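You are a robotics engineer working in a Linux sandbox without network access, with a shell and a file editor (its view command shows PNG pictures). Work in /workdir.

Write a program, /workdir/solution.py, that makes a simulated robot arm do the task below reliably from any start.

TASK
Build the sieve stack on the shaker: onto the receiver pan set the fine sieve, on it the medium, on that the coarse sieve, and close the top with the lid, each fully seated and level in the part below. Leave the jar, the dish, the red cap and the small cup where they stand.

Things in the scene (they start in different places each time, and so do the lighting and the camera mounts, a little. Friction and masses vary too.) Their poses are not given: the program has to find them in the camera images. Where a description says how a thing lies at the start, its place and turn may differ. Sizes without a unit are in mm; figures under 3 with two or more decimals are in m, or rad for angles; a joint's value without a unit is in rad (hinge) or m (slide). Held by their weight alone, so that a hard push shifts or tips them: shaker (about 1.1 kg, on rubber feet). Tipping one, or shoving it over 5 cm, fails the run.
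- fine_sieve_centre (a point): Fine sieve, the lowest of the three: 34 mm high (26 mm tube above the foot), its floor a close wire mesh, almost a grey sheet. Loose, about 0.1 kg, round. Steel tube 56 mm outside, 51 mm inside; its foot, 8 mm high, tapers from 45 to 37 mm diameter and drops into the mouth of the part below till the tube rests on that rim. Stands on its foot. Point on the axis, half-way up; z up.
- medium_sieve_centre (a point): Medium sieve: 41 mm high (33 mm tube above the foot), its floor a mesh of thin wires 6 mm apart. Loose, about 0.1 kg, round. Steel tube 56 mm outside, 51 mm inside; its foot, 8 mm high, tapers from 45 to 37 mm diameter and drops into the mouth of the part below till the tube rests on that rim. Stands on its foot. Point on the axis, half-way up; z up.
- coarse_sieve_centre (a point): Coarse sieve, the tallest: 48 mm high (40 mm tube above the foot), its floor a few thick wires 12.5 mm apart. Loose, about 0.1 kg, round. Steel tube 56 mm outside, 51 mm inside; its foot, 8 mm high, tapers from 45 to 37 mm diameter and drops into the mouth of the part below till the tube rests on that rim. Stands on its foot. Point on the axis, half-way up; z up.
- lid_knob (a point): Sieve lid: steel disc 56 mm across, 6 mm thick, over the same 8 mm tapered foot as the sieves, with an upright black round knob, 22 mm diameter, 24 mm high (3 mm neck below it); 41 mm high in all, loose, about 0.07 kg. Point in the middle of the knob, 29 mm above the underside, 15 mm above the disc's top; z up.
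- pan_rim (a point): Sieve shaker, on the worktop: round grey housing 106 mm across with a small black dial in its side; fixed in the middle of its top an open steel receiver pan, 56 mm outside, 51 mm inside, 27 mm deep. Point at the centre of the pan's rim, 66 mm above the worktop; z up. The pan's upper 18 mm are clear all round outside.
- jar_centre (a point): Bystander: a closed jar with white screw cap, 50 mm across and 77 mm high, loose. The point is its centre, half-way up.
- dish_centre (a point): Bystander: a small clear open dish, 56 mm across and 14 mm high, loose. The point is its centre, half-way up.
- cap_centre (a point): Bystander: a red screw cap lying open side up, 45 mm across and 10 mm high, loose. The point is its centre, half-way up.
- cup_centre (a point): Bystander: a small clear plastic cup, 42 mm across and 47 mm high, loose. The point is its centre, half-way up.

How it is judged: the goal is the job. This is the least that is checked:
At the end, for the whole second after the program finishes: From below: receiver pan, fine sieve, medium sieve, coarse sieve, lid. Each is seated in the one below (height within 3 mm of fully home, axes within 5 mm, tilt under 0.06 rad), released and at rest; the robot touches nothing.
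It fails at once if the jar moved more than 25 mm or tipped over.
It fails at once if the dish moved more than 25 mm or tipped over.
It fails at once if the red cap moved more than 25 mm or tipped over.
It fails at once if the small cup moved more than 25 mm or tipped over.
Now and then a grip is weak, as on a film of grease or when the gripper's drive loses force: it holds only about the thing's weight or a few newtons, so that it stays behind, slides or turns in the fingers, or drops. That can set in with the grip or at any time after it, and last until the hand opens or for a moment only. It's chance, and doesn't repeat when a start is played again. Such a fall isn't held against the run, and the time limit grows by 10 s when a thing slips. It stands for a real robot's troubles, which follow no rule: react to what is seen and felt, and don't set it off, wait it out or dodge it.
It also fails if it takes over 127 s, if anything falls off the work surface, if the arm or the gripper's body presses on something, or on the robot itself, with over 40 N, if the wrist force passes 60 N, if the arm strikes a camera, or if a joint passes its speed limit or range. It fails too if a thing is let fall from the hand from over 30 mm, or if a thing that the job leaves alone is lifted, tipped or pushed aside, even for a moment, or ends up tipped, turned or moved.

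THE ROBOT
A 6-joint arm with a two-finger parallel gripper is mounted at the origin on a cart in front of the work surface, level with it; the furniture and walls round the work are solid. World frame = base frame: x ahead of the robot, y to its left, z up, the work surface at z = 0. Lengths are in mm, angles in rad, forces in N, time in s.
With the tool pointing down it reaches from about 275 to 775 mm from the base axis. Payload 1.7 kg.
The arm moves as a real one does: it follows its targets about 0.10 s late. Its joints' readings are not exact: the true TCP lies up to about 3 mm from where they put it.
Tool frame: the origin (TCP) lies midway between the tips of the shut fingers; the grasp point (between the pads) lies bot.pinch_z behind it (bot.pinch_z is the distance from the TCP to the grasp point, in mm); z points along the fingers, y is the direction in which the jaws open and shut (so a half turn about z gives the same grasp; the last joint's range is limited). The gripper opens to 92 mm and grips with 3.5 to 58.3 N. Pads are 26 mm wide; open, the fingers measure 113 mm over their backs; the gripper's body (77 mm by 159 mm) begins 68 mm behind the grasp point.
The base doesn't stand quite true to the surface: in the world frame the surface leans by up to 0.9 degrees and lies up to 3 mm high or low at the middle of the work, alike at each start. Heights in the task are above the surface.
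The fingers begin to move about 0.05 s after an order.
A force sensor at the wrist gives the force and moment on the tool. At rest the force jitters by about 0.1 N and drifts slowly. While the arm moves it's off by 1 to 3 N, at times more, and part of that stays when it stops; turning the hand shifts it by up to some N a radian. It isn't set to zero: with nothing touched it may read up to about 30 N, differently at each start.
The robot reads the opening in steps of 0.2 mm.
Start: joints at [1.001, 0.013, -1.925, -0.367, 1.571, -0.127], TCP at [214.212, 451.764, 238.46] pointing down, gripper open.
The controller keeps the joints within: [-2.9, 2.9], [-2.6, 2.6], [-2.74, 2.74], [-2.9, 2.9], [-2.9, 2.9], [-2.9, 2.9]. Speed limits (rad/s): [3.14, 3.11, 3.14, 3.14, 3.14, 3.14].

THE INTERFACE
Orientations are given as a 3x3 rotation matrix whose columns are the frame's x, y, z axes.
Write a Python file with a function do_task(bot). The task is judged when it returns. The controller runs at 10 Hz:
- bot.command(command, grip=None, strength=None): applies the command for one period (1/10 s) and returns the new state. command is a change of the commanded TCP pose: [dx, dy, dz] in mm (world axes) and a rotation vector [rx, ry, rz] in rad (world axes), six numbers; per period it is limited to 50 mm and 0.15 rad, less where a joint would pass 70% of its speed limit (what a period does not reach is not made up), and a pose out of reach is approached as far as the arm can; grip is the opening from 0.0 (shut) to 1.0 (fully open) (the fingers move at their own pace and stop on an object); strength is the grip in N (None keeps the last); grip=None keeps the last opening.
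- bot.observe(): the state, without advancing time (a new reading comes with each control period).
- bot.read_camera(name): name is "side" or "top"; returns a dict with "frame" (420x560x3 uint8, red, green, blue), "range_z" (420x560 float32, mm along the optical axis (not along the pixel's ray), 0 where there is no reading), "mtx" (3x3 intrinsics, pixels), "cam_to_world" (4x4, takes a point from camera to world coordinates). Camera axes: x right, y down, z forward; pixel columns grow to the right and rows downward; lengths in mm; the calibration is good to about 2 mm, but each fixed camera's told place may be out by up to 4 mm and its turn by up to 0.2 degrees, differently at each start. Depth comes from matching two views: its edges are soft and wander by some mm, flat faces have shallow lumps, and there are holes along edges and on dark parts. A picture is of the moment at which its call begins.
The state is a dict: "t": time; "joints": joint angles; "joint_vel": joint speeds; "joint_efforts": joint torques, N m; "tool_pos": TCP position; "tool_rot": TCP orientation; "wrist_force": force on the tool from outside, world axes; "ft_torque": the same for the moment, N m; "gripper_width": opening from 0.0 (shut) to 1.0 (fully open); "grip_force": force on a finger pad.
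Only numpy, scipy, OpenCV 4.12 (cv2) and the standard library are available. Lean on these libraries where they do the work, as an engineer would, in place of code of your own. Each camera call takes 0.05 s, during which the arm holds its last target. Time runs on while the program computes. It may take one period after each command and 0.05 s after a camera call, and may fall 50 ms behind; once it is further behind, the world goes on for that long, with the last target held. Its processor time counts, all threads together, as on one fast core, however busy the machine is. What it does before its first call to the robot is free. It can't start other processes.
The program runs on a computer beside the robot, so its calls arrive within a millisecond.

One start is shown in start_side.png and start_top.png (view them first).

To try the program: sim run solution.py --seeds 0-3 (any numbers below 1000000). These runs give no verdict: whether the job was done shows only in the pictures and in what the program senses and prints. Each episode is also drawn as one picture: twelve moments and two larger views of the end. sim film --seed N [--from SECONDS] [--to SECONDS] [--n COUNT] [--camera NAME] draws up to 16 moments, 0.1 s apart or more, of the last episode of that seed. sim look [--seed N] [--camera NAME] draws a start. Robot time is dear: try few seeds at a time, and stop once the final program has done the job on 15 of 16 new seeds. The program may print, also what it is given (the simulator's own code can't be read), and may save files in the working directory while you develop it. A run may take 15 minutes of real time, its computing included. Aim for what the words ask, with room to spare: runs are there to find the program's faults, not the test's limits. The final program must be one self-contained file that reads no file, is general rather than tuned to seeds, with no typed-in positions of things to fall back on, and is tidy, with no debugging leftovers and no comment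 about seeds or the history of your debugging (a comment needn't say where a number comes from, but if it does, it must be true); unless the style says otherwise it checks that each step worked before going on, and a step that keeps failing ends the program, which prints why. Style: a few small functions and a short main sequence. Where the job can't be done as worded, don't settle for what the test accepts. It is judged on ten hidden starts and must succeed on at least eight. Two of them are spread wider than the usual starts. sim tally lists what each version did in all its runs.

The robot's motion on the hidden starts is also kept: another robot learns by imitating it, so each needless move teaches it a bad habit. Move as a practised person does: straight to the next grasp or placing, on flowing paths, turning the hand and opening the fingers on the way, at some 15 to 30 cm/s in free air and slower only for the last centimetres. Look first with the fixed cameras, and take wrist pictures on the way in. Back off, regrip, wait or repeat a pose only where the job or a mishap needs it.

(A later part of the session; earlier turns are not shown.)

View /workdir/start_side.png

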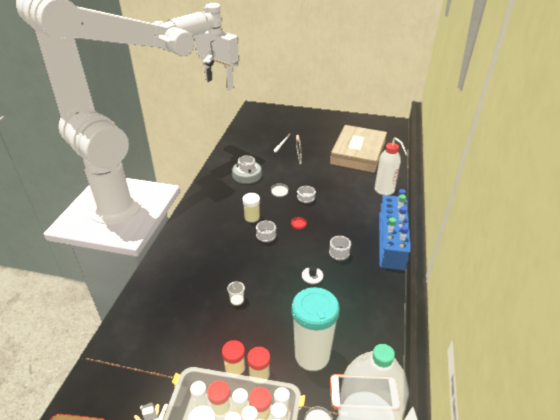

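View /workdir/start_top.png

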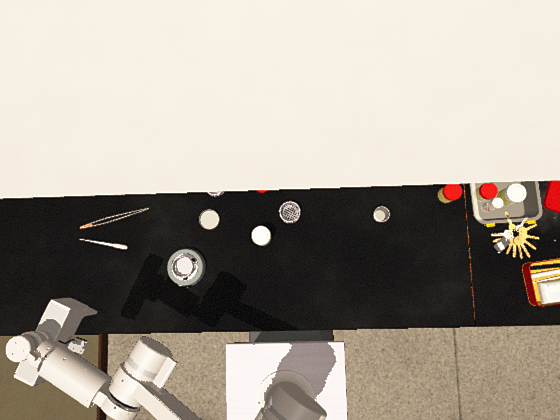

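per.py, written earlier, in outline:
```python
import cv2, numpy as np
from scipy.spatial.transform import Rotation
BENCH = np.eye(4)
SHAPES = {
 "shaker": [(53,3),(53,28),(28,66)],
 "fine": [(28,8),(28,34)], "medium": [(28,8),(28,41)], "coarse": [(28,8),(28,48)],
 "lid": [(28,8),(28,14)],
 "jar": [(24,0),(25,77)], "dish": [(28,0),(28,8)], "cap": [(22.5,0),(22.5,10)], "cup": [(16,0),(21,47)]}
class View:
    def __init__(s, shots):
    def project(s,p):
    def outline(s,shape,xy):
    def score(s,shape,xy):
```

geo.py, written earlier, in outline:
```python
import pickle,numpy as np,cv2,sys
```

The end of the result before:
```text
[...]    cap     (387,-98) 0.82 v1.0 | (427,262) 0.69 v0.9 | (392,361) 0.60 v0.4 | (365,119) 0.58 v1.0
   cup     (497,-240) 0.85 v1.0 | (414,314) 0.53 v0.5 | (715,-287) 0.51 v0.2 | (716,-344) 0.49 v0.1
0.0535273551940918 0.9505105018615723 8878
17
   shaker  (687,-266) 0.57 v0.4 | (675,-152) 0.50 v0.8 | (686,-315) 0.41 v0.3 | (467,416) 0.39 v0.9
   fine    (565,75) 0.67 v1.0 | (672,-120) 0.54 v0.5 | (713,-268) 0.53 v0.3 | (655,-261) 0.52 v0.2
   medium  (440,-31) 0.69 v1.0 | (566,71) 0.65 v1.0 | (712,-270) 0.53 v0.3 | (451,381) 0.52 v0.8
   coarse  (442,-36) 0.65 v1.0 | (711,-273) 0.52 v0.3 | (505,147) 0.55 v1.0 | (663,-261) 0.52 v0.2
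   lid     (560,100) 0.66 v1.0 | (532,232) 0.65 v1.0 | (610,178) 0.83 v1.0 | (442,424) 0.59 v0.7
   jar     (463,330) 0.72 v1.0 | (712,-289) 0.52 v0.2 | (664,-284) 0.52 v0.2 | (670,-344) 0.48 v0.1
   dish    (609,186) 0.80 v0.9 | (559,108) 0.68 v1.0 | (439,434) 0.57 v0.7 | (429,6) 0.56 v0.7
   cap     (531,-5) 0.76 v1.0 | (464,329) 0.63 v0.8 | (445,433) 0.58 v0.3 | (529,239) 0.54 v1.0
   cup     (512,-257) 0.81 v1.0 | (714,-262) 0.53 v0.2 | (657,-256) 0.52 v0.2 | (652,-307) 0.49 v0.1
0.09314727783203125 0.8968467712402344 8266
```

```bash
cd /workdir; cat > t2.py <<'E'
from per import *
import pickle
from scipy.optimize import minimize
np.set_printoptions(precision=2,suppress=True,linewidth=200)
L={0:dict(shaker=(526,244),fine=(523,-47),medium=(534,-176),coarse=(546,72),lid=(662,267),jar=(657,24),dish=(430,136),cap=(670,-64),cup=(479,-237)),
1:dict(shaker=(643,269),fine=(553,-222),medium=(402,162),coarse=(676,-162),lid=(671,62),jar=(460,300),dish=(561,167),cap=(496,19),cup=(488,-172)),
11:dict(shaker=(389,224),fine=(563,122),medium=(546,-128),lid=(692,97),jar=(419,-141),cap=(522,-15),cup=(476,-199)),
13:dict(shaker=(520,143),fine=(523,-24),medium=(691,110),coarse=(520,304),jar=(427,264),dish=(366,125),cap=(387,-98),cup=(497,-240)),
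10:dict(fine=(694,-62),medium=(490,-43),coarse=(385,375),lid=(510,135),dish=(512,235)),}
Vs={k:View(pickle.load(open(f'data/s{k}.pkl','rb'))['side']) for k in L}
for n,sh in SHAPES.items():
    inst=[(Vs[k],np.array(L[k][n],float)) for k in L if n in L[k]]
    sh=np.array(sh,float)
    def mk(p):
        s=sh.copy();s[:,0]+=p[:len(s)];s[:-1,1]+=p[len(s):];return s
    f=lambda p:-np.mean([V.refine(mk(p),xy,6)[1] for V,xy in inst])
    N=2*len(sh)-1
    r=minimize(f,np.zeros(N),method='Nelder-Mead',options=dict(initial_simplex=np.r_[np.zeros((1,N)),np.eye(N)*2],maxfev=120))
    print(n,round(-f(np.zeros(N)),2),round(-r.fun,2),mk(r.x).tolist().__repr__()[:0],mk(r.x).ravel())
    for V,xy in inst:
        xy=V.refine(sh,xy)[0];p,_=V.outline(sh,xy[None]);c=p.mean(1,keepdims=True);q=c+(p-c)*.55
        h=cv2.remap(V.cloud[...,2].astype(np.float32),q,None,0);ok=cv2.remap(V.range,q,None,0)>0;col=cv2.remap(V.frame,q,None,1)[0]
        print('      h %.1f'%h[ok].mean(),'gray',np.percentile(col.max(1),[10,50,90]),'sat %.2f'%np.mean(1-col.min(1)/col.max(1)))
E
OMP_NUM_THREADS=1 python3 t2.py
```

```text
shaker 0.63 0.86  [50.77  4.24 49.22 30.92 29.   66.  ]
      h 37.4 gray [150.43 183.47 209.12] sat 0.04
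      h 37.4 gray [166.87 208.59 249.95] sat 0.02
      h 35.6 gray [149.4  195.35 233.52] sat 0.04
      h 36.1 gray [176.79 204.93 224.45] sat 0.04
fine 0.74 0.81  [28.43  8.34 29.24 34.  ]
      h 18.8 gray [159.22 167.04 209.43] sat 0.06
      h 19.6 gray [166.96 189.4  244.99] sat 0.01
      h 18.9 gray [178.74 189.98 208.99] sat 0.03
      h 19.4 gray [151.86 178.56 220.01] sat 0.04
      h 14.7 gray [132.37 148.62 216.02] sat 0.03
medium 0.74 0.83  [29.13  8.9  29.2  41.  ]
      h 23.2 gray [155.49 163.47 194.09] sat 0.06
      h 26.6 gray [162.2  165.41 167.28] sat 0.02
      h 20.6 gray [181.27 191.27 205.95] sat 0.03
      h 22.9 gray [152.7  172.2  181.98] sat 0.04
      h 19.8 gray [128.12 138.59 148.97] sat 0.03
coarse 0.71 0.78  [28.78  8.25 29.19 48.  ]
      h 27.1 gray [141.83 157.18 160.62] sat 0.06
      h 29.7 gray [157.67 162.58 169.26] sat 0.02
      h 25.8 gray [148.03 166.47 179.52] sat 0.04
      h 26.3 gray [123.14 133.41 145.58] sat 0.03
lid 0.81 0.83  [27.26  9.71 28.67 14.  ]
      h 11.7 gray [ 87.93 234.51 235.84] sat 0.04
      h 16.3 gray [ 88.24 250.83 252.22] sat 0.01
      h 11.0 gray [ 90.05 228.23 251.99] sat 0.02
      h 10.5 gray [ 90.05 243.74 249.92] sat 0.02
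jar 0.84 0.88  [22.89  1.23 26.06 77.  ]
      h 49.2 gray [193.82 237.05 255.  ] sat 0.18
      h 51.0 gray [194.31 249.25 255.  ] sat 0.15
      h 50.0 gray [219.36 241.44 255.  ] sat 0.15
      h 49.9 gray [190.99 249.93 255.  ] sat 0.16
dish 0.65 0.87  [27.58  1.76 23.63  8.  ]
      h 7.5 gray [235.01 246.79 248.97] sat 0.06
      h 7.7 gray [251.08 253.   254.  ] sat 0.01
      h 4.1 gray [250.34 252.19 253.78] sat 0.02
      h 2.7 gray [205.1  240.97 244.02] sat 0.01
cap 0.83 0.83  [22.65  0.45 22.73 10.  ]
      h 1.1 gray [240.44 249.54 251.46] sat 0.71
      h 8.8 gray [233.34 251.87 254.  ] sat 0.68
      h 0.4 gray [203.88 247.23 251.75] sat 0.67
      h 1.6 gray [242.42 252.44 253.67] sat 0.69
cup 0.81 0.85  [16.62  0.94 21.73 47.  ]
      h 30.0 gray [176.97 190.21 251.04] sat 0.09
      h 28.1 gray [164.6  185.45 254.  ] sat 0.03
      h 21.4 gray [182.2  207.78 253.  ] sat 0.05
      h 24.4 gray [162.01 205.19 253.5 ] sat 0.06
```

```bash
cd /workdir; cat > hand.py <<'E'
from geo import *
im=np.zeros((700,1500,3),np.uint8)
for k in range(8):
    d=pickle.load(open(f'data/s{k}.pkl','rb'));s=d['state']
    for n,col in(('side',(0,255,0)),('top',(0,100,255))):
        c=d[n][0];r=c['range_z'];ok=(cv2.dilate(r,np.ones((3,3)))-cv2.erode(r,np.ones((3,3)))<40)&(r>0)
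        Q=(cloud(c)[ok]-s['tool_pos'])@s['tool_rot'];Q=Q[(abs(Q[:,:2]).max(1)<124)&(Q[:,2]<20)&(Q[:,2]>-320)]
        for j,(a,b) in enumerate(((0,2),(1,2))): im[(650+Q[:,2]*2).astype(int),(250+500*j+Q[:,a]*2).astype(int)]=col
        Q=Q[Q[:,2]>-150];im[(350+Q[:,1]*2).astype(int),(1250+Q[:,0]*2).astype(int)]=col
im[50::100,::5]=255;im[::5,50::100]=255
cv2.imwrite('pics/hand.png',im)
E
python3 hand.py
```

View /workdir/pics/hand.png

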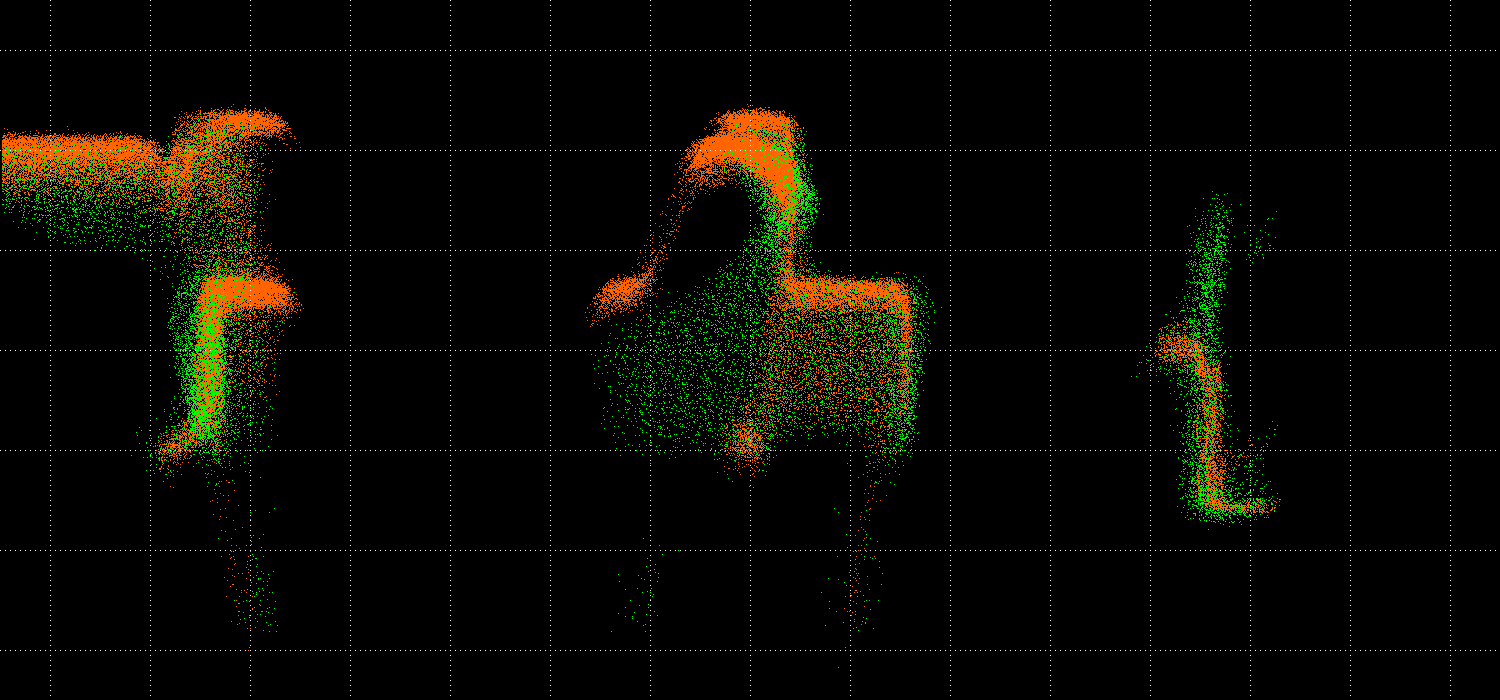

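```bash
cd /workdir; cat > per.py <<'E'
from collections import namedtuple
from itertools import permutations

import cv2
import numpy as np
from scipy.spatial.transform import Rotation

cv2.setNumThreads(1)

# Bench-to-world transform: the worktop's lean and height, a fixed property of the cell.
BENCH = np.eye(4)
BENCH[:3, :3] = Rotation.from_rotvec([0.0097, 0.0123, 0.0]).as_matrix()
BENCH[2, 3] = 6.5

# rings: the (radius, z) circles whose hull is the bright outline; seen: its height in depth pictures.
Kind = namedtuple("Kind", "rings radius height seen")
KINDS = {
    "shaker": Kind([(51, 4), (49.5, 31), (29, 66)], 53, 66, 47),
    "fine": Kind([(28.8, 8.4), (29.2, 34)], 28, 34, 22),
    "medium": Kind([(28.8, 8.4), (29.2, 41)], 28, 41, 27),
    "coarse": Kind([(28.8, 8.4), (29.2, 48)], 28, 48, 32),
    "lid": Kind([(27.5, 9.5), (28.5, 14)], 28, 41, 14),
    "jar": Kind([(23, 1), (26, 77)], 25, 77, 66),
    "dish": Kind([(27.5, 2)], 28, 14, 5),
    "cap": Kind([(22.5, 0), (22.5, 10)], 23, 10, 3),
    "cup": Kind([(16.5, 1), (21.5, 47)], 21, 47, 31),
}
SIEVES = ("fine", "medium", "coarse")
ANGLES = np.linspace(0, 2 * np.pi, 40, endpoint=False)
NORMALS = np.c_[np.cos(ANGLES), np.sin(ANGLES)]


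def grid(xs, ys):
    return np.dstack(np.meshgrid(xs, ys)).reshape(-1, 2)


def sample(image, pixels, mode=cv2.INTER_LINEAR):
    return cv2.remap(image, pixels.astype(np.float32), None, mode)


class View:
    """One camera's picture, with the means to match round things against it."""

    def __init__(self, shots):
        pose, mtx = np.linalg.inv(BENCH) @ shots[0]["cam_to_world"], shots[0]["mtx"]
        self.eye = pose[:3, 3]
        self.matrix = mtx @ np.linalg.inv(pose)[:3]
        ranges = np.stack([s["range_z"] for s in shots])
        self.range = (ranges.sum(0) / np.maximum((ranges > 0).sum(0), 1)).astype(np.float32)
        self.grey = sum(cv2.cvtColor(s["frame"], cv2.COLOR_RGB2HSV)[..., 2].astype(np.float32) for s in shots) / len(shots)
        big = cv2.GaussianBlur(cv2.resize(self.grey, None, fx=2, fy=2, interpolation=cv2.INTER_CUBIC), (0, 0), 0.7)
        gx, gy = cv2.Sobel(big, -1, 1, 0, scale=0.25), cv2.Sobel(big, -1, 0, 1, scale=0.25)
        peak = np.maximum(cv2.dilate(cv2.magnitude(gx, gy), np.ones((5, 5))), 15)
        self.edges = cv2.merge([gx / peak, gy / peak])

    def project(self, xy, z):
        q = np.c_[xy, np.full(len(xy), z), np.ones(len(xy))] @ self.matrix.T
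        return q[:, :2] / q[:, 2:], q[:, 2]

    def points(self, pixels):
        """Bench points seen at the pixels, and their ranges (0 for no reading)."""
        ranges = sample(self.range, pixels, cv2.INTER_NEAREST)
        rays = np.dstack([pixels, np.ones(ranges.shape)]) @ np.linalg.inv(self.matrix[:, :3]).T
        return self.eye + rays * ranges[..., None], ranges

    def outline(self, name, xy, z):
        """For each place, the outline's pixel in each direction of NORMALS, and its range."""
        best = None
        for radius, height in KINDS[name].rings:
            centre, depth = self.project(xy, z + height)
            jacobian = self.matrix[:2, :2] - centre[:, :, None] * self.matrix[2, :2]
            spokes = NORMALS @ jacobian
            spokes *= radius / np.linalg.norm(spokes, axis=2, keepdims=True)
            ranges = depth[:, None] + spokes @ self.matrix[2, :2]
            pixels = centre[:, None] + spokes @ jacobian.transpose(0, 2, 1) / ranges[..., None]
            ring = np.dstack([pixels, ranges, (pixels * NORMALS).sum(2)])
            best = ring if best is None else np.where(ring[..., 3:] > best[..., 3:], ring, best)
        return best[..., :2], best[..., 2]

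    def match(self, name, xy, z=0.0):
        """For each place, how well the outline lies on edges (0 to 1), and its share in sight."""
        pixels, ranges = self.outline(name, xy, z)
        fit = np.clip(-(sample(self.edges, 2 * pixels + 0.5) * NORMALS).sum(2), 0, 1) ** 2
        read = sample(self.range, pixels, cv2.INTER_NEAREST)
        hidden = (read > 0) & (read < ranges - 45)
        return np.where(hidden, 0.4, fit).mean(1), 1 - hidden.mean(1)

    def fit(self, name, xy, z=0.0, reach=4.5):
        """The best place near xy: (place, match, share in sight)."""
        for span, step in ((reach, 1.5), (1.0, 0.5)):
            offsets = np.arange(-span, span + 0.01, step)
            places = xy + grid(offsets, offsets)
            scores, in_sight = self.match(name, places, z)
            best = scores.argmax()
            xy = places[best]
        return xy, scores[best], in_sight[best]

    def doubt(self, name, xy):
        """How far what lies inside the outline speaks against the thing: its height, and a knob or none."""
        pixels, ranges = self.outline(name, xy[None], 0.0)
        inner = 0.55 * pixels + 0.45 * pixels.mean(1)
        points, read = self.points(inner)
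        own = read > ranges.min() - 35
        if own.sum() < 8:
            return 1.0
        miss = abs(np.percentile(points[own][:, 2], 75) - KINDS[name].seen)
        core = sample(self.grey, self.project(xy[None], 24 if name == "lid" else KINDS[name].height / 2)[0][None])[0, 0]
        knob = core < 0.45 * np.median(sample(self.grey, inner)[own])
        self.dbg=(np.percentile(points[own][:, 2], 75) - KINDS[name].seen,core/np.median(sample(self.grey, inner)[own]))
        return 0.02 * max(miss - 8, 0) + 0.3 * (name in ("lid", "dish") and knob != (name == "lid"))


def candidates(view, name):
    """The likeliest places of one kind of thing within the arm's reach: (score, name, place)."""
    places = grid(np.arange(240, 780, 4.0), np.arange(-480, 520, 5.0))
    rings = KINDS[name].rings
    pixels = view.project(places, rings[-1][1])[0][None]
    pixels = pixels[0].reshape(200, -1, 2) - [0, 2]
    points, read = view.points(pixels)
    bright = sample(cv2.blur(view.grey, (9, 5)), pixels) > 80
    near = (abs(points[..., 2] - KINDS[name].seen) < 22) | (read == 0)
    places = places[(bright & near).ravel() & (np.hypot(*places.T) < 790)]
    scores = view.match(name, places)[0]
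    found = []
    for _ in range(7):
        peak = places[scores.argmax()]
        scores[np.hypot(*(places - peak).T) < 35] = 0
        xy, score, _ = view.fit(name, peak, reach=3)
        found.append((score - view.doubt(name, xy), name, xy))
    return found


def find_things(view):
    """Name and place of each thing on the bench. The best matches claim their spots first."""
    ranked = sorted((c for name in KINDS for c in candidates(view, name)), key=lambda c: -c[0])
    things, sieves, taken = {}, [], []
    for score, name, xy in ranked:
        wanted = len(sieves) < 3 if name in SIEVES else name not in things
        free = all(np.hypot(*(xy - at)) > KINDS[name].radius + radius for at, radius in taken)
        if score > 0.42 and wanted and free:
            taken.append((xy, KINDS[name].radius))
            if name in SIEVES:
                sieves.append({n: view.fit(n, xy, reach=12) for n in SIEVES})
            else:
                things[name] = xy
            view.log.append((name,round(score,2),view.doubt(name,xy),np.round(view.dbg,1)))
    order = max(permutations(SIEVES, len(sieves)), key=lambda o: sum(s[n][1] for s, n in zip(sieves, o)))
    view.perm=sorted([sum(s[n][1] for s, n in zip(sieves, o)) for o in permutations(SIEVES, len(sieves))])[::-1]
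    view.rest=[(round(s,2),n) for s,n,xy in ranked if all(np.hypot(*(xy - at)) > KINDS[n].radius + radius for at, radius in taken)][:2]
    return things | {n: s[n][0] for s, n in zip(sieves, order)}
E
cat > t3.py <<'E'
from per import *
import pickle,time,sys
np.set_printoptions(precision=1,suppress=True,linewidth=200)
ims=[];res={}
for k in sys.argv[1:]:
    d=pickle.load(open(f'data/s{k}.pkl','rb'));t=time.process_time();V=View(d['side'][:2]);V.log=[];t1=time.process_time()
    th=find_things(V);t2=time.process_time();T=View(d['top'][:1])
    print(k,'t %.2f %.2f'%(t1-t,t2-t1),'margin %.2f'%(V.perm[0]-V.perm[1]),' '.join(f'{n}:{s:.2f}({g[0]:.0f})' for n,s,_,g in V.log),V.rest, set(KINDS)-set(th))
    o=[]
    for n,xy in th.items():
        p,s,v=T.fit(n,xy,reach=15)
        if v>.9:o.append(f'{n}{p-xy}{s:.2f}')
    print('     ',*o)
    gaps=[(round(np.hypot(*(th[a]-th[b]))-KINDS[a].radius-KINDS[b].radius),a,b) for a in th for b in th if a<b]
    print('      ',sorted(gaps)[:2],np.min(list(th.values()),0),np.max(list(th.values()),0))
    f=cv2.resize(d['side'][0]['frame'][...,::-1],None,fx=2,fy=2,interpolation=cv2.INTER_CUBIC)
    for n,xy in th.items():
        p=V.outline(n,xy[None],0)[0][0]*2+.5
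        for q in p[::2]:f[int(q[1]+.5),int(q[0]+.5)]=(0,0,255)
        cv2.putText(f,n,(int(p[0,0])+2,int(p[0,1])),0,.45,(0,255,255))
    f=f[220:680,360:840].copy();cv2.putText(f,k,(5,25),0,.8,(0,0,255),2);ims.append(f)
while len(ims)%4: ims.append(ims[0]*0)
cv2.imwrite(f'pics/det.png',np.vstack([np.hstack(ims[i:i+4]) for i in range(0,len(ims),4)]))
E
OMP_NUM_THREADS=1 python3 t3.py $(seq 0 19)
```

View /workdir/pics/det.png

```text
0 t 1.11 0.46 margin 0.59 cup:0.88(1) jar:0.88(9) cap:0.84(-1) lid:0.83(1) shaker:0.83(-0) coarse:0.83(-2) dish:0.82(4) medium:0.80(2) fine:0.80(-2) [(np.float64(0.49), 'jar'), (np.float64(0.48), 'jar')] set()
      cup[-5.   6.5]0.74 dish[-5.  6.]0.75 fine[-4.5  7.5]0.53
       [(34, 'cup', 'medium'), (39, 'cap', 'jar')] [ 431.5 -237.5] [670.5 264.5]
1 t 0.16 0.49 margin 0.42 shaker:0.87(0) jar:0.85(7) cup:0.84(1) lid:0.82(4) fine:0.81(0) medium:0.79(1) cap:0.79(7) dish:0.78(5) coarse:0.70(1) [(np.float64(0.52), 'jar'), (np.float64(0.47), 'jar')] set()
      jar[ 5.  -2.5]0.82 cup[ 4. -2.]0.77 cap[ 5.5 -4.5]0.82 fine[ 4. -1.]0.51 medium[ 5. -2.]0.68
       [(34, 'cup', 'fine'), (49, 'dish', 'shaker')] [ 402. -223.] [676.  297.5]
2 t 0.06 0.42 margin 0.55 cup:0.86(3) fine:0.84(2) dish:0.82(7) lid:0.82(3) medium:0.80(1) shaker:0.79(-2) jar:0.79(11) coarse:0.74(2) cap:0.65(-0) [(np.float64(0.51), 'jar'), (np.float64(0.49), 'jar')] set()
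      cup[-2. -2.]0.74 dish[-3.5  1. ]0.76 lid[-5.5  4. ]0.79 cap[-2.5 -2.5]0.83 coarse[-3.5  1. ]0.62
       [(28, 'dish', 'medium'), (52, 'cap', 'coarse')] [ 370. -225.] [661.  300.5]
3 t 0.01 0.49 margin 0.51 jar:0.88(4) lid:0.84(5) cup:0.83(-3) shaker:0.82(-4) medium:0.80(-4) cap:0.79(-5) coarse:0.78(-4) dish:0.76(1) fine:0.71(-4) [(np.float64(0.5), 'jar'), (np.float64(0.47), 'jar')] set()
      cup[ 1.5 -2.5]0.72 shaker[ 2.  -3.5]0.67 cap[ 4.  -5.5]0.78 dish[ 3.5 -3.5]0.71 medium[ 2. -2.]0.62 fine[ 3.5 -3.5]0.53
       [(29, 'jar', 'shaker'), (44, 'dish', 'shaker')] [ 430.  -266.5] [658.  303.5]
4 t 0.02 0.41 margin 0.56 cup:0.86(9) dish:0.84(8) lid:0.82(5) shaker:0.81(2) fine:0.81(4) medium:0.79(7) coarse:0.78(6) cap:0.77(8) jar:0.54(13) [(np.float64(0.49), 'jar'), (np.float64(0.47), 'jar')] set()
      cup[-2.  -5.5]0.67 dish[-3.5 -4. ]0.65 lid[-4.  -3.5]0.79 cap[-1. -8.]0.79 medium[-3.5 -4. ]0.65 coarse[-4.5 -4.5]0.60
       [(36, 'dish', 'lid'), (64, 'coarse', 'dish')] [ 390.5 -216. ] [673.  262.5]
5 t 0.08 0.44 margin 0.45 cup:0.85(5) dish:0.82(10) jar:0.82(11) medium:0.79(4) shaker:0.72(-0) fine:0.71(3) lid:0.68(14) cap:0.61(9) coarse:0.61(5) [(np.float64(0.49), 'jar'), (np.float64(0.49), 'jar')] set()
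      cup[-3.  3.]0.66 medium[-2.  3.]0.62 fine[0.  0.5]0.59
       [(31, 'cap', 'coarse'), (36, 'coarse', 'lid')] [ 423.  -285.5] [672.5 351.5]
6 t 0.01 0.42 margin 0.29 cup:0.87(3) shaker:0.83(5) lid:0.81(7) fine:0.78(1) cap:0.77(6) jar:0.77(14) medium:0.74(2) coarse:0.49(4) [(np.float64(0.51), 'jar'), (np.float64(0.48), 'jar')] {'dish'}
      cup[ 2.  -1.5]0.68 shaker[ 4.5 -6.5]0.57 cap[ 3.5 -6. ]0.82 jar[ 0.  -0.5]0.56 fine[ 1.5 -1.5]0.55 medium[ 3. -3.]0.56 coarse[ 2.  -2.5]0.53
       [(39, 'cup', 'fine'), (41, 'cap', 'fine')] [ 365.5 -186. ] [645.5 358.5]
7 t 0.02 0.41 margin 0.53 jar:0.90(4) dish:0.84(-2) cup:0.82(-2) lid:0.80(0) coarse:0.78(-3) fine:0.76(-5) medium:0.71(-4) cap:0.67(-2) shaker:0.67(-5) [(np.float64(0.53), 'jar'), (np.float64(0.5), 'jar')] set()
      jar[3.  0.5]0.59 dish[ 4. -1.]0.67 cup[ 4.5 -1. ]0.70 coarse[ 3.5 -0.5]0.63
       [(37, 'dish', 'medium'), (41, 'cap', 'fine')] [ 422. -206.] [699.5 285.5]
8 t 0.01 0.59 margin 0.57 jar:0.88(10) cup:0.86(2) lid:0.82(6) shaker:0.81(-5) cap:0.81(7) dish:0.81(10) coarse:0.80(2) medium:0.78(2) fine:0.76(2) [(np.float64(0.49), 'jar'), (np.float64(0.45), 'jar')] set()
      jar[ 3.  -6.5]0.76 cup[ 2.5 -5. ]0.75 cap[ 3.5 -7. ]0.85 dish[ 3.5 -7. ]0.73 medium[ 2. -5.]0.59 fine[ 1.5 -3.5]0.58
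       [(25, 'cup', 'shaker'), (30, 'cap', 'medium')] [ 443.5 -244.5] [695.5 265. ]
9 t 0.16 0.43 margin 0.50 cup:0.88(1) dish:0.85(2) lid:0.81(4) shaker:0.79(-7) coarse:0.78(1) cap:0.77(-3) fine:0.76(-0) medium:0.76(-1) jar:0.63(9) [(np.float64(0.51), 'jar'), (np.float64(0.48), 'jar')] set()
      cup[-1.5  3. ]0.69 dish[-2.   4.5]0.66 lid[-2.  5.]0.83 cap[-0.5  1. ]0.79 coarse[-2.5  4. ]0.63 fine[-3.   5.5]0.60
       [(45, 'coarse', 'cup'), (49, 'cap', 'lid')] [ 413.5 -254. ] [651.5 277. ]
10 t 0.02 0.41 margin 0.55 jar:0.90(3) dish:0.87(-2) cup:0.86(-4) lid:0.82(-3) medium:0.80(-6) fine:0.76(-5) coarse:0.73(0) cap:0.72(-1) [(np.float64(0.48), 'jar'), (np.float64(0.48), 'jar')] {'shaker'}
      jar[ 9.5 -1. ]0.67 dish[12. -3.]0.68 cup[ 9. -1.]0.68 lid[10.5 -1.5]0.80 cap[11.5 -5.5]0.81 medium[ 9.  -0.5]0.61 coarse[12. -2.]0.58
       [(31, 'jar', 'lid'), (32, 'cap', 'medium')] [ 385.5 -239. ] [693.5 373. ]
11 t 0.04 0.48 margin 0.45 cap:0.84(-1) shaker:0.83(-2) medium:0.83(-3) fine:0.80(-2) lid:0.80(-3) jar:0.79(8) cup:0.75(-7) coarse:0.59(-3) [(np.float64(0.49), 'jar'), (np.float64(0.48), 'jar')] {'dish'}
      cap[-5.  -5.5]0.79 shaker[-4. -5.]0.70 jar[-6. -1.]0.76 cup[-5.5 -2. ]0.74 medium[-7.  -2.5]0.69 fine[-5.5 -3.5]0.68 coarse[-5.  -5.5]0.65
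       [(34, 'cup', 'jar'), (39, 'coarse', 'fine')] [ 390.5 -199.5] [693. 222.]
12 t 0.01 0.43 margin 0.48 jar:0.90(7) shaker:0.86(-7) dish:0.85(4) cup:0.83(-1) lid:0.83(4) medium:0.74(-3) fine:0.73(-2) cap:0.70(2) coarse:0.69(2) [(np.float64(0.5), 'jar'), (np.float64(0.48), 'jar')] set()
      jar[3. 3.]0.62 dish[6.  1.5]0.71 cup[3. 2.]0.69 lid[5.  3.5]0.83 cap[ 5.5 -1.5]0.81 medium[4.5 2.5]0.50
       [(36, 'cap', 'medium'), (51, 'dish', 'lid')] [ 461. -259.] [690.5 287.5]
13 t 0.02 0.45 margin 0.58 jar:0.92(2) cup:0.87(-3) shaker:0.87(2) medium:0.83(-1) cap:0.81(0) fine:0.81(-0) coarse:0.81(-1) dish:0.80(2) lid:0.48(14) [(np.float64(0.5), 'jar'), (np.float64(0.48), 'jar')] set()
      jar[-1.5  9.5]0.76 cup[-1.  8.]0.72 shaker[-1.5  8.5]0.69 cap[-0.5  7.5]0.78 dish[-1.  9.]0.80 lid[-1.   9.5]0.77 fine[-1.5  9.5]0.68 coarse[-1.5  9.5]0.64
       [(49, 'coarse', 'jar'), (74, 'dish', 'shaker')] [ 365.5 -240.5] [691.  303.5]
14 t 0.01 0.45 margin 0.56 shaker:0.88(3) jar:0.87(6) medium:0.84(5) cup:0.84(3) coarse:0.81(0) cap:0.80(5) dish:0.79(8) fine:0.79(3) lid:0.76(10) [(np.float64(0.52), 'jar'), (np.float64(0.48), 'jar')] set()
      jar[ 5.5 -4.5]0.73 cup[ 5.5 -3.5]0.68 dish[ 7.  -4.5]0.83 lid[ 5.5 -1.5]0.85 medium[ 5. -2.]0.68 fine[ 6. -4.]0.62
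       [(36, 'jar', 'shaker'), (46, 'cup', 'medium')] [ 373.5 -301. ] [712.  329.5]
15 t 0.01 0.43 margin 0.58 dish:0.86(6) cup:0.84(4) shaker:0.83(-0) lid:0.83(7) fine:0.81(-1) medium:0.80(1) coarse:0.79(-0) cap:0.76(6) jar:0.54(13) [(np.float64(0.5), 'jar'), (np.float64(0.49), 'jar')] set()
      dish[0.  0.5]0.71 cup[1.  0.5]0.72 shaker[-0.5  1. ]0.61 lid[-0.5  3. ]0.77 cap[ 1.  -1.5]0.79 fine[-0.5  2. ]0.57 medium[-0.5  3. ]0.53 coarse[0.  2.5]0.59
       [(33, 'fine', 'lid'), (37, 'coarse', 'cup')] [ 429.5 -196. ] [668.  266.5]
16 t 0.05 0.40 margin 0.52 cup:0.86(-7) jar:0.83(3) shaker:0.81(-11) fine:0.80(-8) lid:0.80(-1) cap:0.80(-4) coarse:0.79(-10) dish:0.78(2) medium:0.75(-5) [(np.float64(0.51), 'jar'), (np.float64(0.49), 'jar')] set()
      cup[-0.5  6.5]0.49 jar[-1.  9.]0.65 shaker[-2.  8.]0.54 dish[0.  8.5]0.64 coarse[-1.  8.]0.63
       [(33, 'cap', 'coarse'), (34, 'dish', 'jar')] [ 416.5 -241.5] [683.5 296.5]
17 t 0.01 0.43 margin 0.42 cup:0.84(1) lid:0.83(7) fine:0.79(5) medium:0.78(5) cap:0.76(4) shaker:0.74(-1) dish:0.73(8) jar:0.73(9) coarse:0.61(3) [(np.float64(0.51), 'jar'), (np.float64(0.49), 'jar')] set()
      cup[3.5 0.5]0.74 lid[ 3.  -2.5]0.75 cap[ 5.5 -5. ]0.81 dish[ 4.5 -4.5]0.74 jar[ 5.  -4.5]0.78 fine[ 3.5 -1.5]0.58 medium[ 4.5 -1. ]0.69 coarse[ 4. -3.]0.60
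       [(36, 'cap', 'fine'), (38, 'coarse', 'fine')] [ 441. -258.] [675.5 328.5]
18 t 0.04 0.40 margin 0.27 cup:0.86(-4) jar:0.83(6) lid:0.81(4) fine:0.80(-2) shaker:0.78(-7) dish:0.71(3) cap:0.71(-2) medium:0.66(-0) coarse:0.65(-2) [(np.float64(0.51), 'jar'), (np.float64(0.48), 'jar')] set()
      cup[-2.5  0. ]0.70 jar[-4.  2.]0.65 shaker[-3.5  0.5]0.64 dish[-1.5  0.5]0.67 cap[-2.  -2.5]0.81 fine[-3.5  1.5]0.54 medium[-4.   1.5]0.60
       [(26, 'dish', 'medium'), (31, 'dish', 'shaker')] [ 420.  -194.5] [701.  232.5]
19 t 0.01 0.42 margin 0.54 jar:0.88(9) cup:0.87(0) shaker:0.83(-5) lid:0.83(5) fine:0.83(4) medium:0.82(1) dish:0.80(4) cap:0.78(5) coarse:0.75(5) [(np.float64(0.5), 'jar'), (np.float64(0.48), 'jar')] set()
      jar[-0.5  7.5]0.60 cup[1. 6.]0.73 shaker[0.  7.5]0.54 dish[2.  6.5]0.68 cap[2.  4.5]0.82 fine[1.  7.5]0.57 medium[0. 7.]0.54 coarse[1. 7.]0.60
       [(32, 'jar', 'shaker'), (51, 'cap', 'medium')] [ 423.5 -308. ] [647.5 350.5]
```

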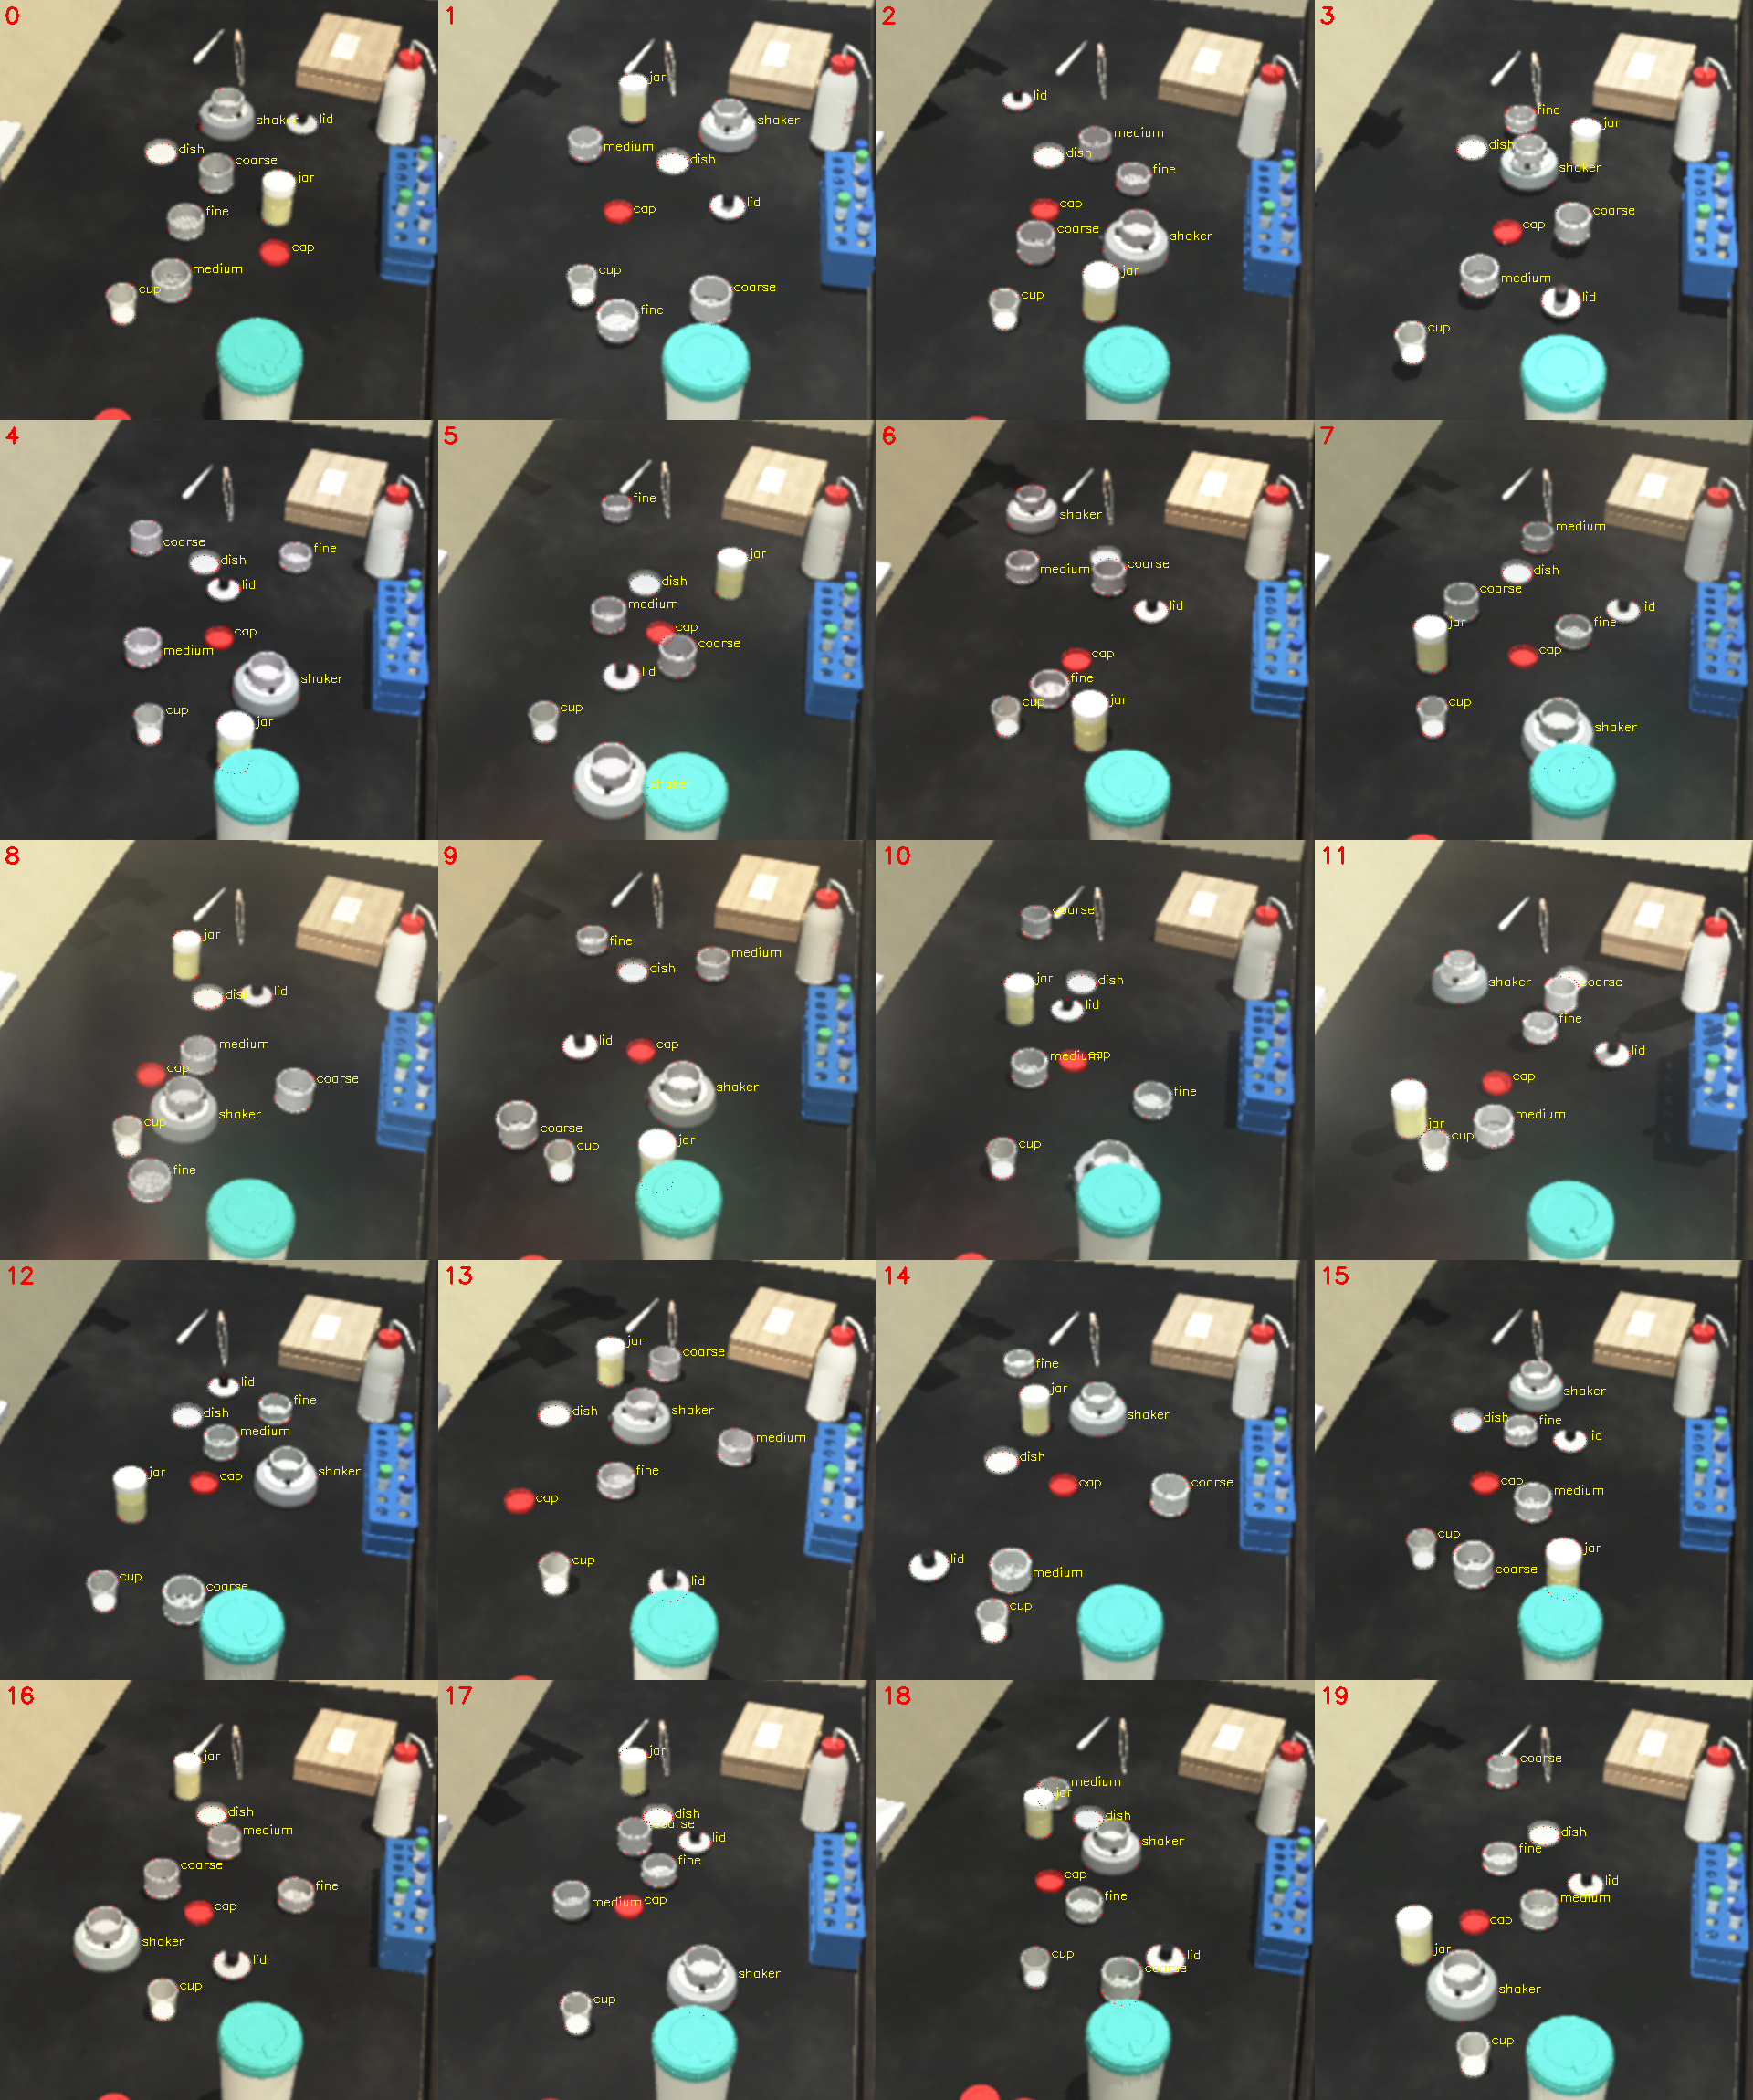

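```bash
cd /workdir; python3 - <<'E'
s=open('per.py').read()
s=s.replace('''        return np.where(hidden, 0.4, fit).mean(1), 1 - hidden.mean(1)''','''        backdrop = sample(self.grey, pixels + 2.5 * NORMALS) > 125
        fit = np.where(backdrop, np.maximum(fit, 0.35), fit)
        return np.where(hidden, 0.35, fit).mean(1), 1 - hidden.mean(1)''')
s=s.replace("if own.sum() < 8:","if own.sum() < 6:")
s=s.replace("max(miss - 8, 0)","max(miss - 8 - 25 * (1 - own.mean()), 0)")
s=s.replace('25, 77, 66','25, 77, 73').replace('28, 41, 14','28, 41, 18').replace('28, 14, 5','28, 14, 9').replace('23, 10, 3','23, 10, 5')
s=s.replace("own = read > ranges.min() - 35","own = read > ranges.min() - 45")
open('per.py','w').write(s)
E
OMP_NUM_THREADS=1 python3 t3.py $(seq 0 19) | grep margin | cut -c1-260
cat > t4.py <<'E'
from per import *
import pickle
d=pickle.load(open(f'data/s10.pkl','rb'));V=View(d['side'][:2])
print(candidates(V,'shaker'))
xy,s,v=V.fit('shaker',np.array([660.,-230]),reach=30);print(xy,s,v,V.doubt('shaker',xy),V.dbg)
E
python3 t4.py
```

```text
0 t 0.04 0.47 margin 0.59 jar:0.90(2) cup:0.88(1) cap:0.84(-3) lid:0.83(-3) shaker:0.83(-0) coarse:0.83(-2) dish:0.82(0) medium:0.80(2) fine:0.80(-2) [(np.float64(0.52), 'jar'), (np.float64(0.48), 'jar')] set()
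1 t 0.12 0.51 margin 0.42 shaker:0.87(0) jar:0.85(0) cup:0.84(1) lid:0.82(-0) fine:0.81(0) medium:0.79(1) cap:0.79(5) dish:0.78(1) coarse:0.71(1) [(np.float64(0.53), 'jar'), (np.float64(0.48), 'jar')] set()
2 t 0.04 0.44 margin 0.55 cup:0.86(3) jar:0.86(4) fine:0.84(2) shaker:0.83(-2) dish:0.82(3) lid:0.82(-1) medium:0.80(1) coarse:0.76(2) cap:0.68(-2) [(np.float64(0.52), 'jar'), (np.float64(0.48), 'jar')] set()
3 t 0.01 0.49 margin 0.49 jar:0.88(-2) lid:0.84(1) cup:0.83(-3) shaker:0.82(-4) medium:0.80(-4) cap:0.79(-7) coarse:0.78(-4) dish:0.76(-3) fine:0.73(-4) [(np.float64(0.53), 'jar'), (np.float64(0.48), 'jar')] set()
4 t 0.10 0.44 margin 0.56 cup:0.86(9) dish:0.84(4) shaker:0.83(2) lid:0.82(1) fine:0.81(4) medium:0.79(7) coarse:0.78(6) cap:0.78(6) jar:0.63(6) [(np.float64(0.52), 'jar'), (np.float64(0.49), 'jar')] set()
5 t 0.01 0.47 margin 0.46 jar:0.88(4) dish:0.86(6) cup:0.85(5) medium:0.79(4) lid:0.76(10) fine:0.72(3) shaker:0.72(-0) coarse:0.67(5) cap:0.62(8) [(np.float64(0.51), 'jar'), (np.float64(0.47), 'jar')] set()
6 t 0.02 0.45 margin 0.29 jar:0.89(7) cup:0.87(3) shaker:0.83(5) lid:0.81(3) fine:0.78(1) cap:0.77(4) medium:0.74(2) coarse:0.56(4) [(np.float64(0.52), 'jar'), (np.float64(0.48), 'jar')] {'dish'}
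7 t 0.01 0.43 margin 0.52 jar:0.90(-3) dish:0.84(-6) cup:0.82(-2) lid:0.80(-4) coarse:0.78(-3) fine:0.76(-5) medium:0.71(-4) cap:0.67(-4) shaker:0.65(-5) [(np.float64(0.51), 'jar'), (np.float64(0.49), 'jar')] set()
8 t 0.04 0.62 margin 0.55 jar:0.91(3) cup:0.86(2) dish:0.84(6) lid:0.82(2) shaker:0.81(-5) cap:0.81(5) coarse:0.80(2) medium:0.78(2) fine:0.76(2) [(np.float64(0.51), 'jar'), (np.float64(0.47), 'jar')] set()
9 t 0.01 0.45 margin 0.50 cup:0.88(1) dish:0.85(-2) lid:0.81(-0) shaker:0.79(-7) coarse:0.78(1) cap:0.77(-5) fine:0.76(-0) medium:0.76(-1) jar:0.63(2) [(np.float64(0.52), 'jar'), (np.float64(0.47), 'jar')] set()
10 t 0.02 0.42 margin 0.55 jar:0.90(-4) dish:0.87(-6) cup:0.86(-4) lid:0.82(-7) medium:0.80(-6) fine:0.76(-5) coarse:0.73(0) cap:0.72(-3) shaker:0.56(17) [(np.float64(0.47), 'jar'), (np.float64(0.43), 'jar')] set()
11 t 0.01 0.49 margin 0.43 cap:0.84(-3) shaker:0.83(-2) medium:0.83(-3) jar:0.82(1) fine:0.80(-2) lid:0.80(-7) cup:0.78(-7) coarse:0.68(-3) dish:0.53(2) [(np.float64(0.51), 'jar'), (np.float64(0.48), 'jar')] set()
12 t 0.01 0.44 margin 0.44 jar:0.90(0) shaker:0.86(-7) dish:0.85(0) cup:0.83(-1) lid:0.83(-0) medium:0.74(-3) fine:0.73(-2) cap:0.70(0) coarse:0.69(2) [(np.float64(0.53), 'jar'), (np.float64(0.47), 'jar')] set()
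13 t 0.02 0.46 margin 0.57 jar:0.92(-5) cup:0.87(-3) shaker:0.87(2) medium:0.83(-1) cap:0.81(-2) fine:0.81(-0) coarse:0.81(-1) dish:0.80(-2) lid:0.60(10) [(np.float64(0.52), 'jar'), (np.float64(0.47), 'jar')] set()
14 t 0.02 0.48 margin 0.56 shaker:0.88(3) jar:0.87(-1) medium:0.84(5) cup:0.84(3) coarse:0.81(0) dish:0.80(4) cap:0.80(3) lid:0.79(6) fine:0.79(3) [(np.float64(0.53), 'jar'), (np.float64(0.49), 'jar')] set()
15 t 0.02 0.45 margin 0.58 dish:0.86(2) cup:0.84(4) shaker:0.83(-0) lid:0.83(3) fine:0.81(-1) medium:0.80(1) coarse:0.79(-0) cap:0.76(4) jar:0.62(6) [(np.float64(0.52), 'jar'), (np.float64(0.47), 'jar')] set()
16 t 0.01 0.45 margin 0.50 cup:0.86(-7) jar:0.85(-4) shaker:0.81(-11) fine:0.80(-8) lid:0.80(-5) cap:0.80(-6) coarse:0.79(-10) dish:0.78(-2) medium:0.77(-5) [(np.float64(0.54), 'jar'), (np.float64(0.53), 'dish')] set()
17 t 0.01 0.47 margin 0.43 cup:0.84(1) lid:0.83(3) fine:0.79(5) medium:0.78(5) jar:0.77(2) cap:0.76(2) shaker:0.75(-1) dish:0.73(4) coarse:0.68(3) [(np.float64(0.52), 'jar'), (np.float64(0.33), 'dish')] set()
18 t 0.02 0.50 margin 0.26 cup:0.86(-4) jar:0.84(-2) lid:0.81(-0) shaker:0.81(-7) fine:0.80(-2) dish:0.72(-2) cap:0.71(-4) coarse:0.68(-2) medium:0.64(-0) [(np.float64(0.53), 'jar'), (np.float64(0.47), 'jar')] set()
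19 t 0.01 0.47 margin 0.54 jar:0.89(2) cup:0.87(0) shaker:0.83(-5) lid:0.83(1) fine:0.83(4) medium:0.82(1) dish:0.80(-0) cap:0.78(3) coarse:0.76(5) [(np.float64(0.51), 'jar'), (np.float64(0.48), 'jar')] set()
[(np.float64(0.5636659259767317), 'shaker', array([ 660.5, -229.5])), (np.float64(0.3039548358582911), 'shaker', array([ 535.5, -454.5])), (np.float64(0.33022557876038855), 'shaker', array([ 563. , -476.5])), (np.float64(0.13665747905890666), 'shaker', array([451.5, 125. ])), (np.float64(0.27432394820533), 'shaker', array([ 596.5, -478.5])), (np.float64(0.29411071579312364), 'shaker', array([671.5, 419. ])), (np.float64(-0.7230264012996119), 'shaker', array([ 652.5, -262.5]))]
[ 660.5 -229.5] 0.5636659259767317 0.6 0.0 (np.float64(17.099376623571914), np.float32(1.0150055))
```

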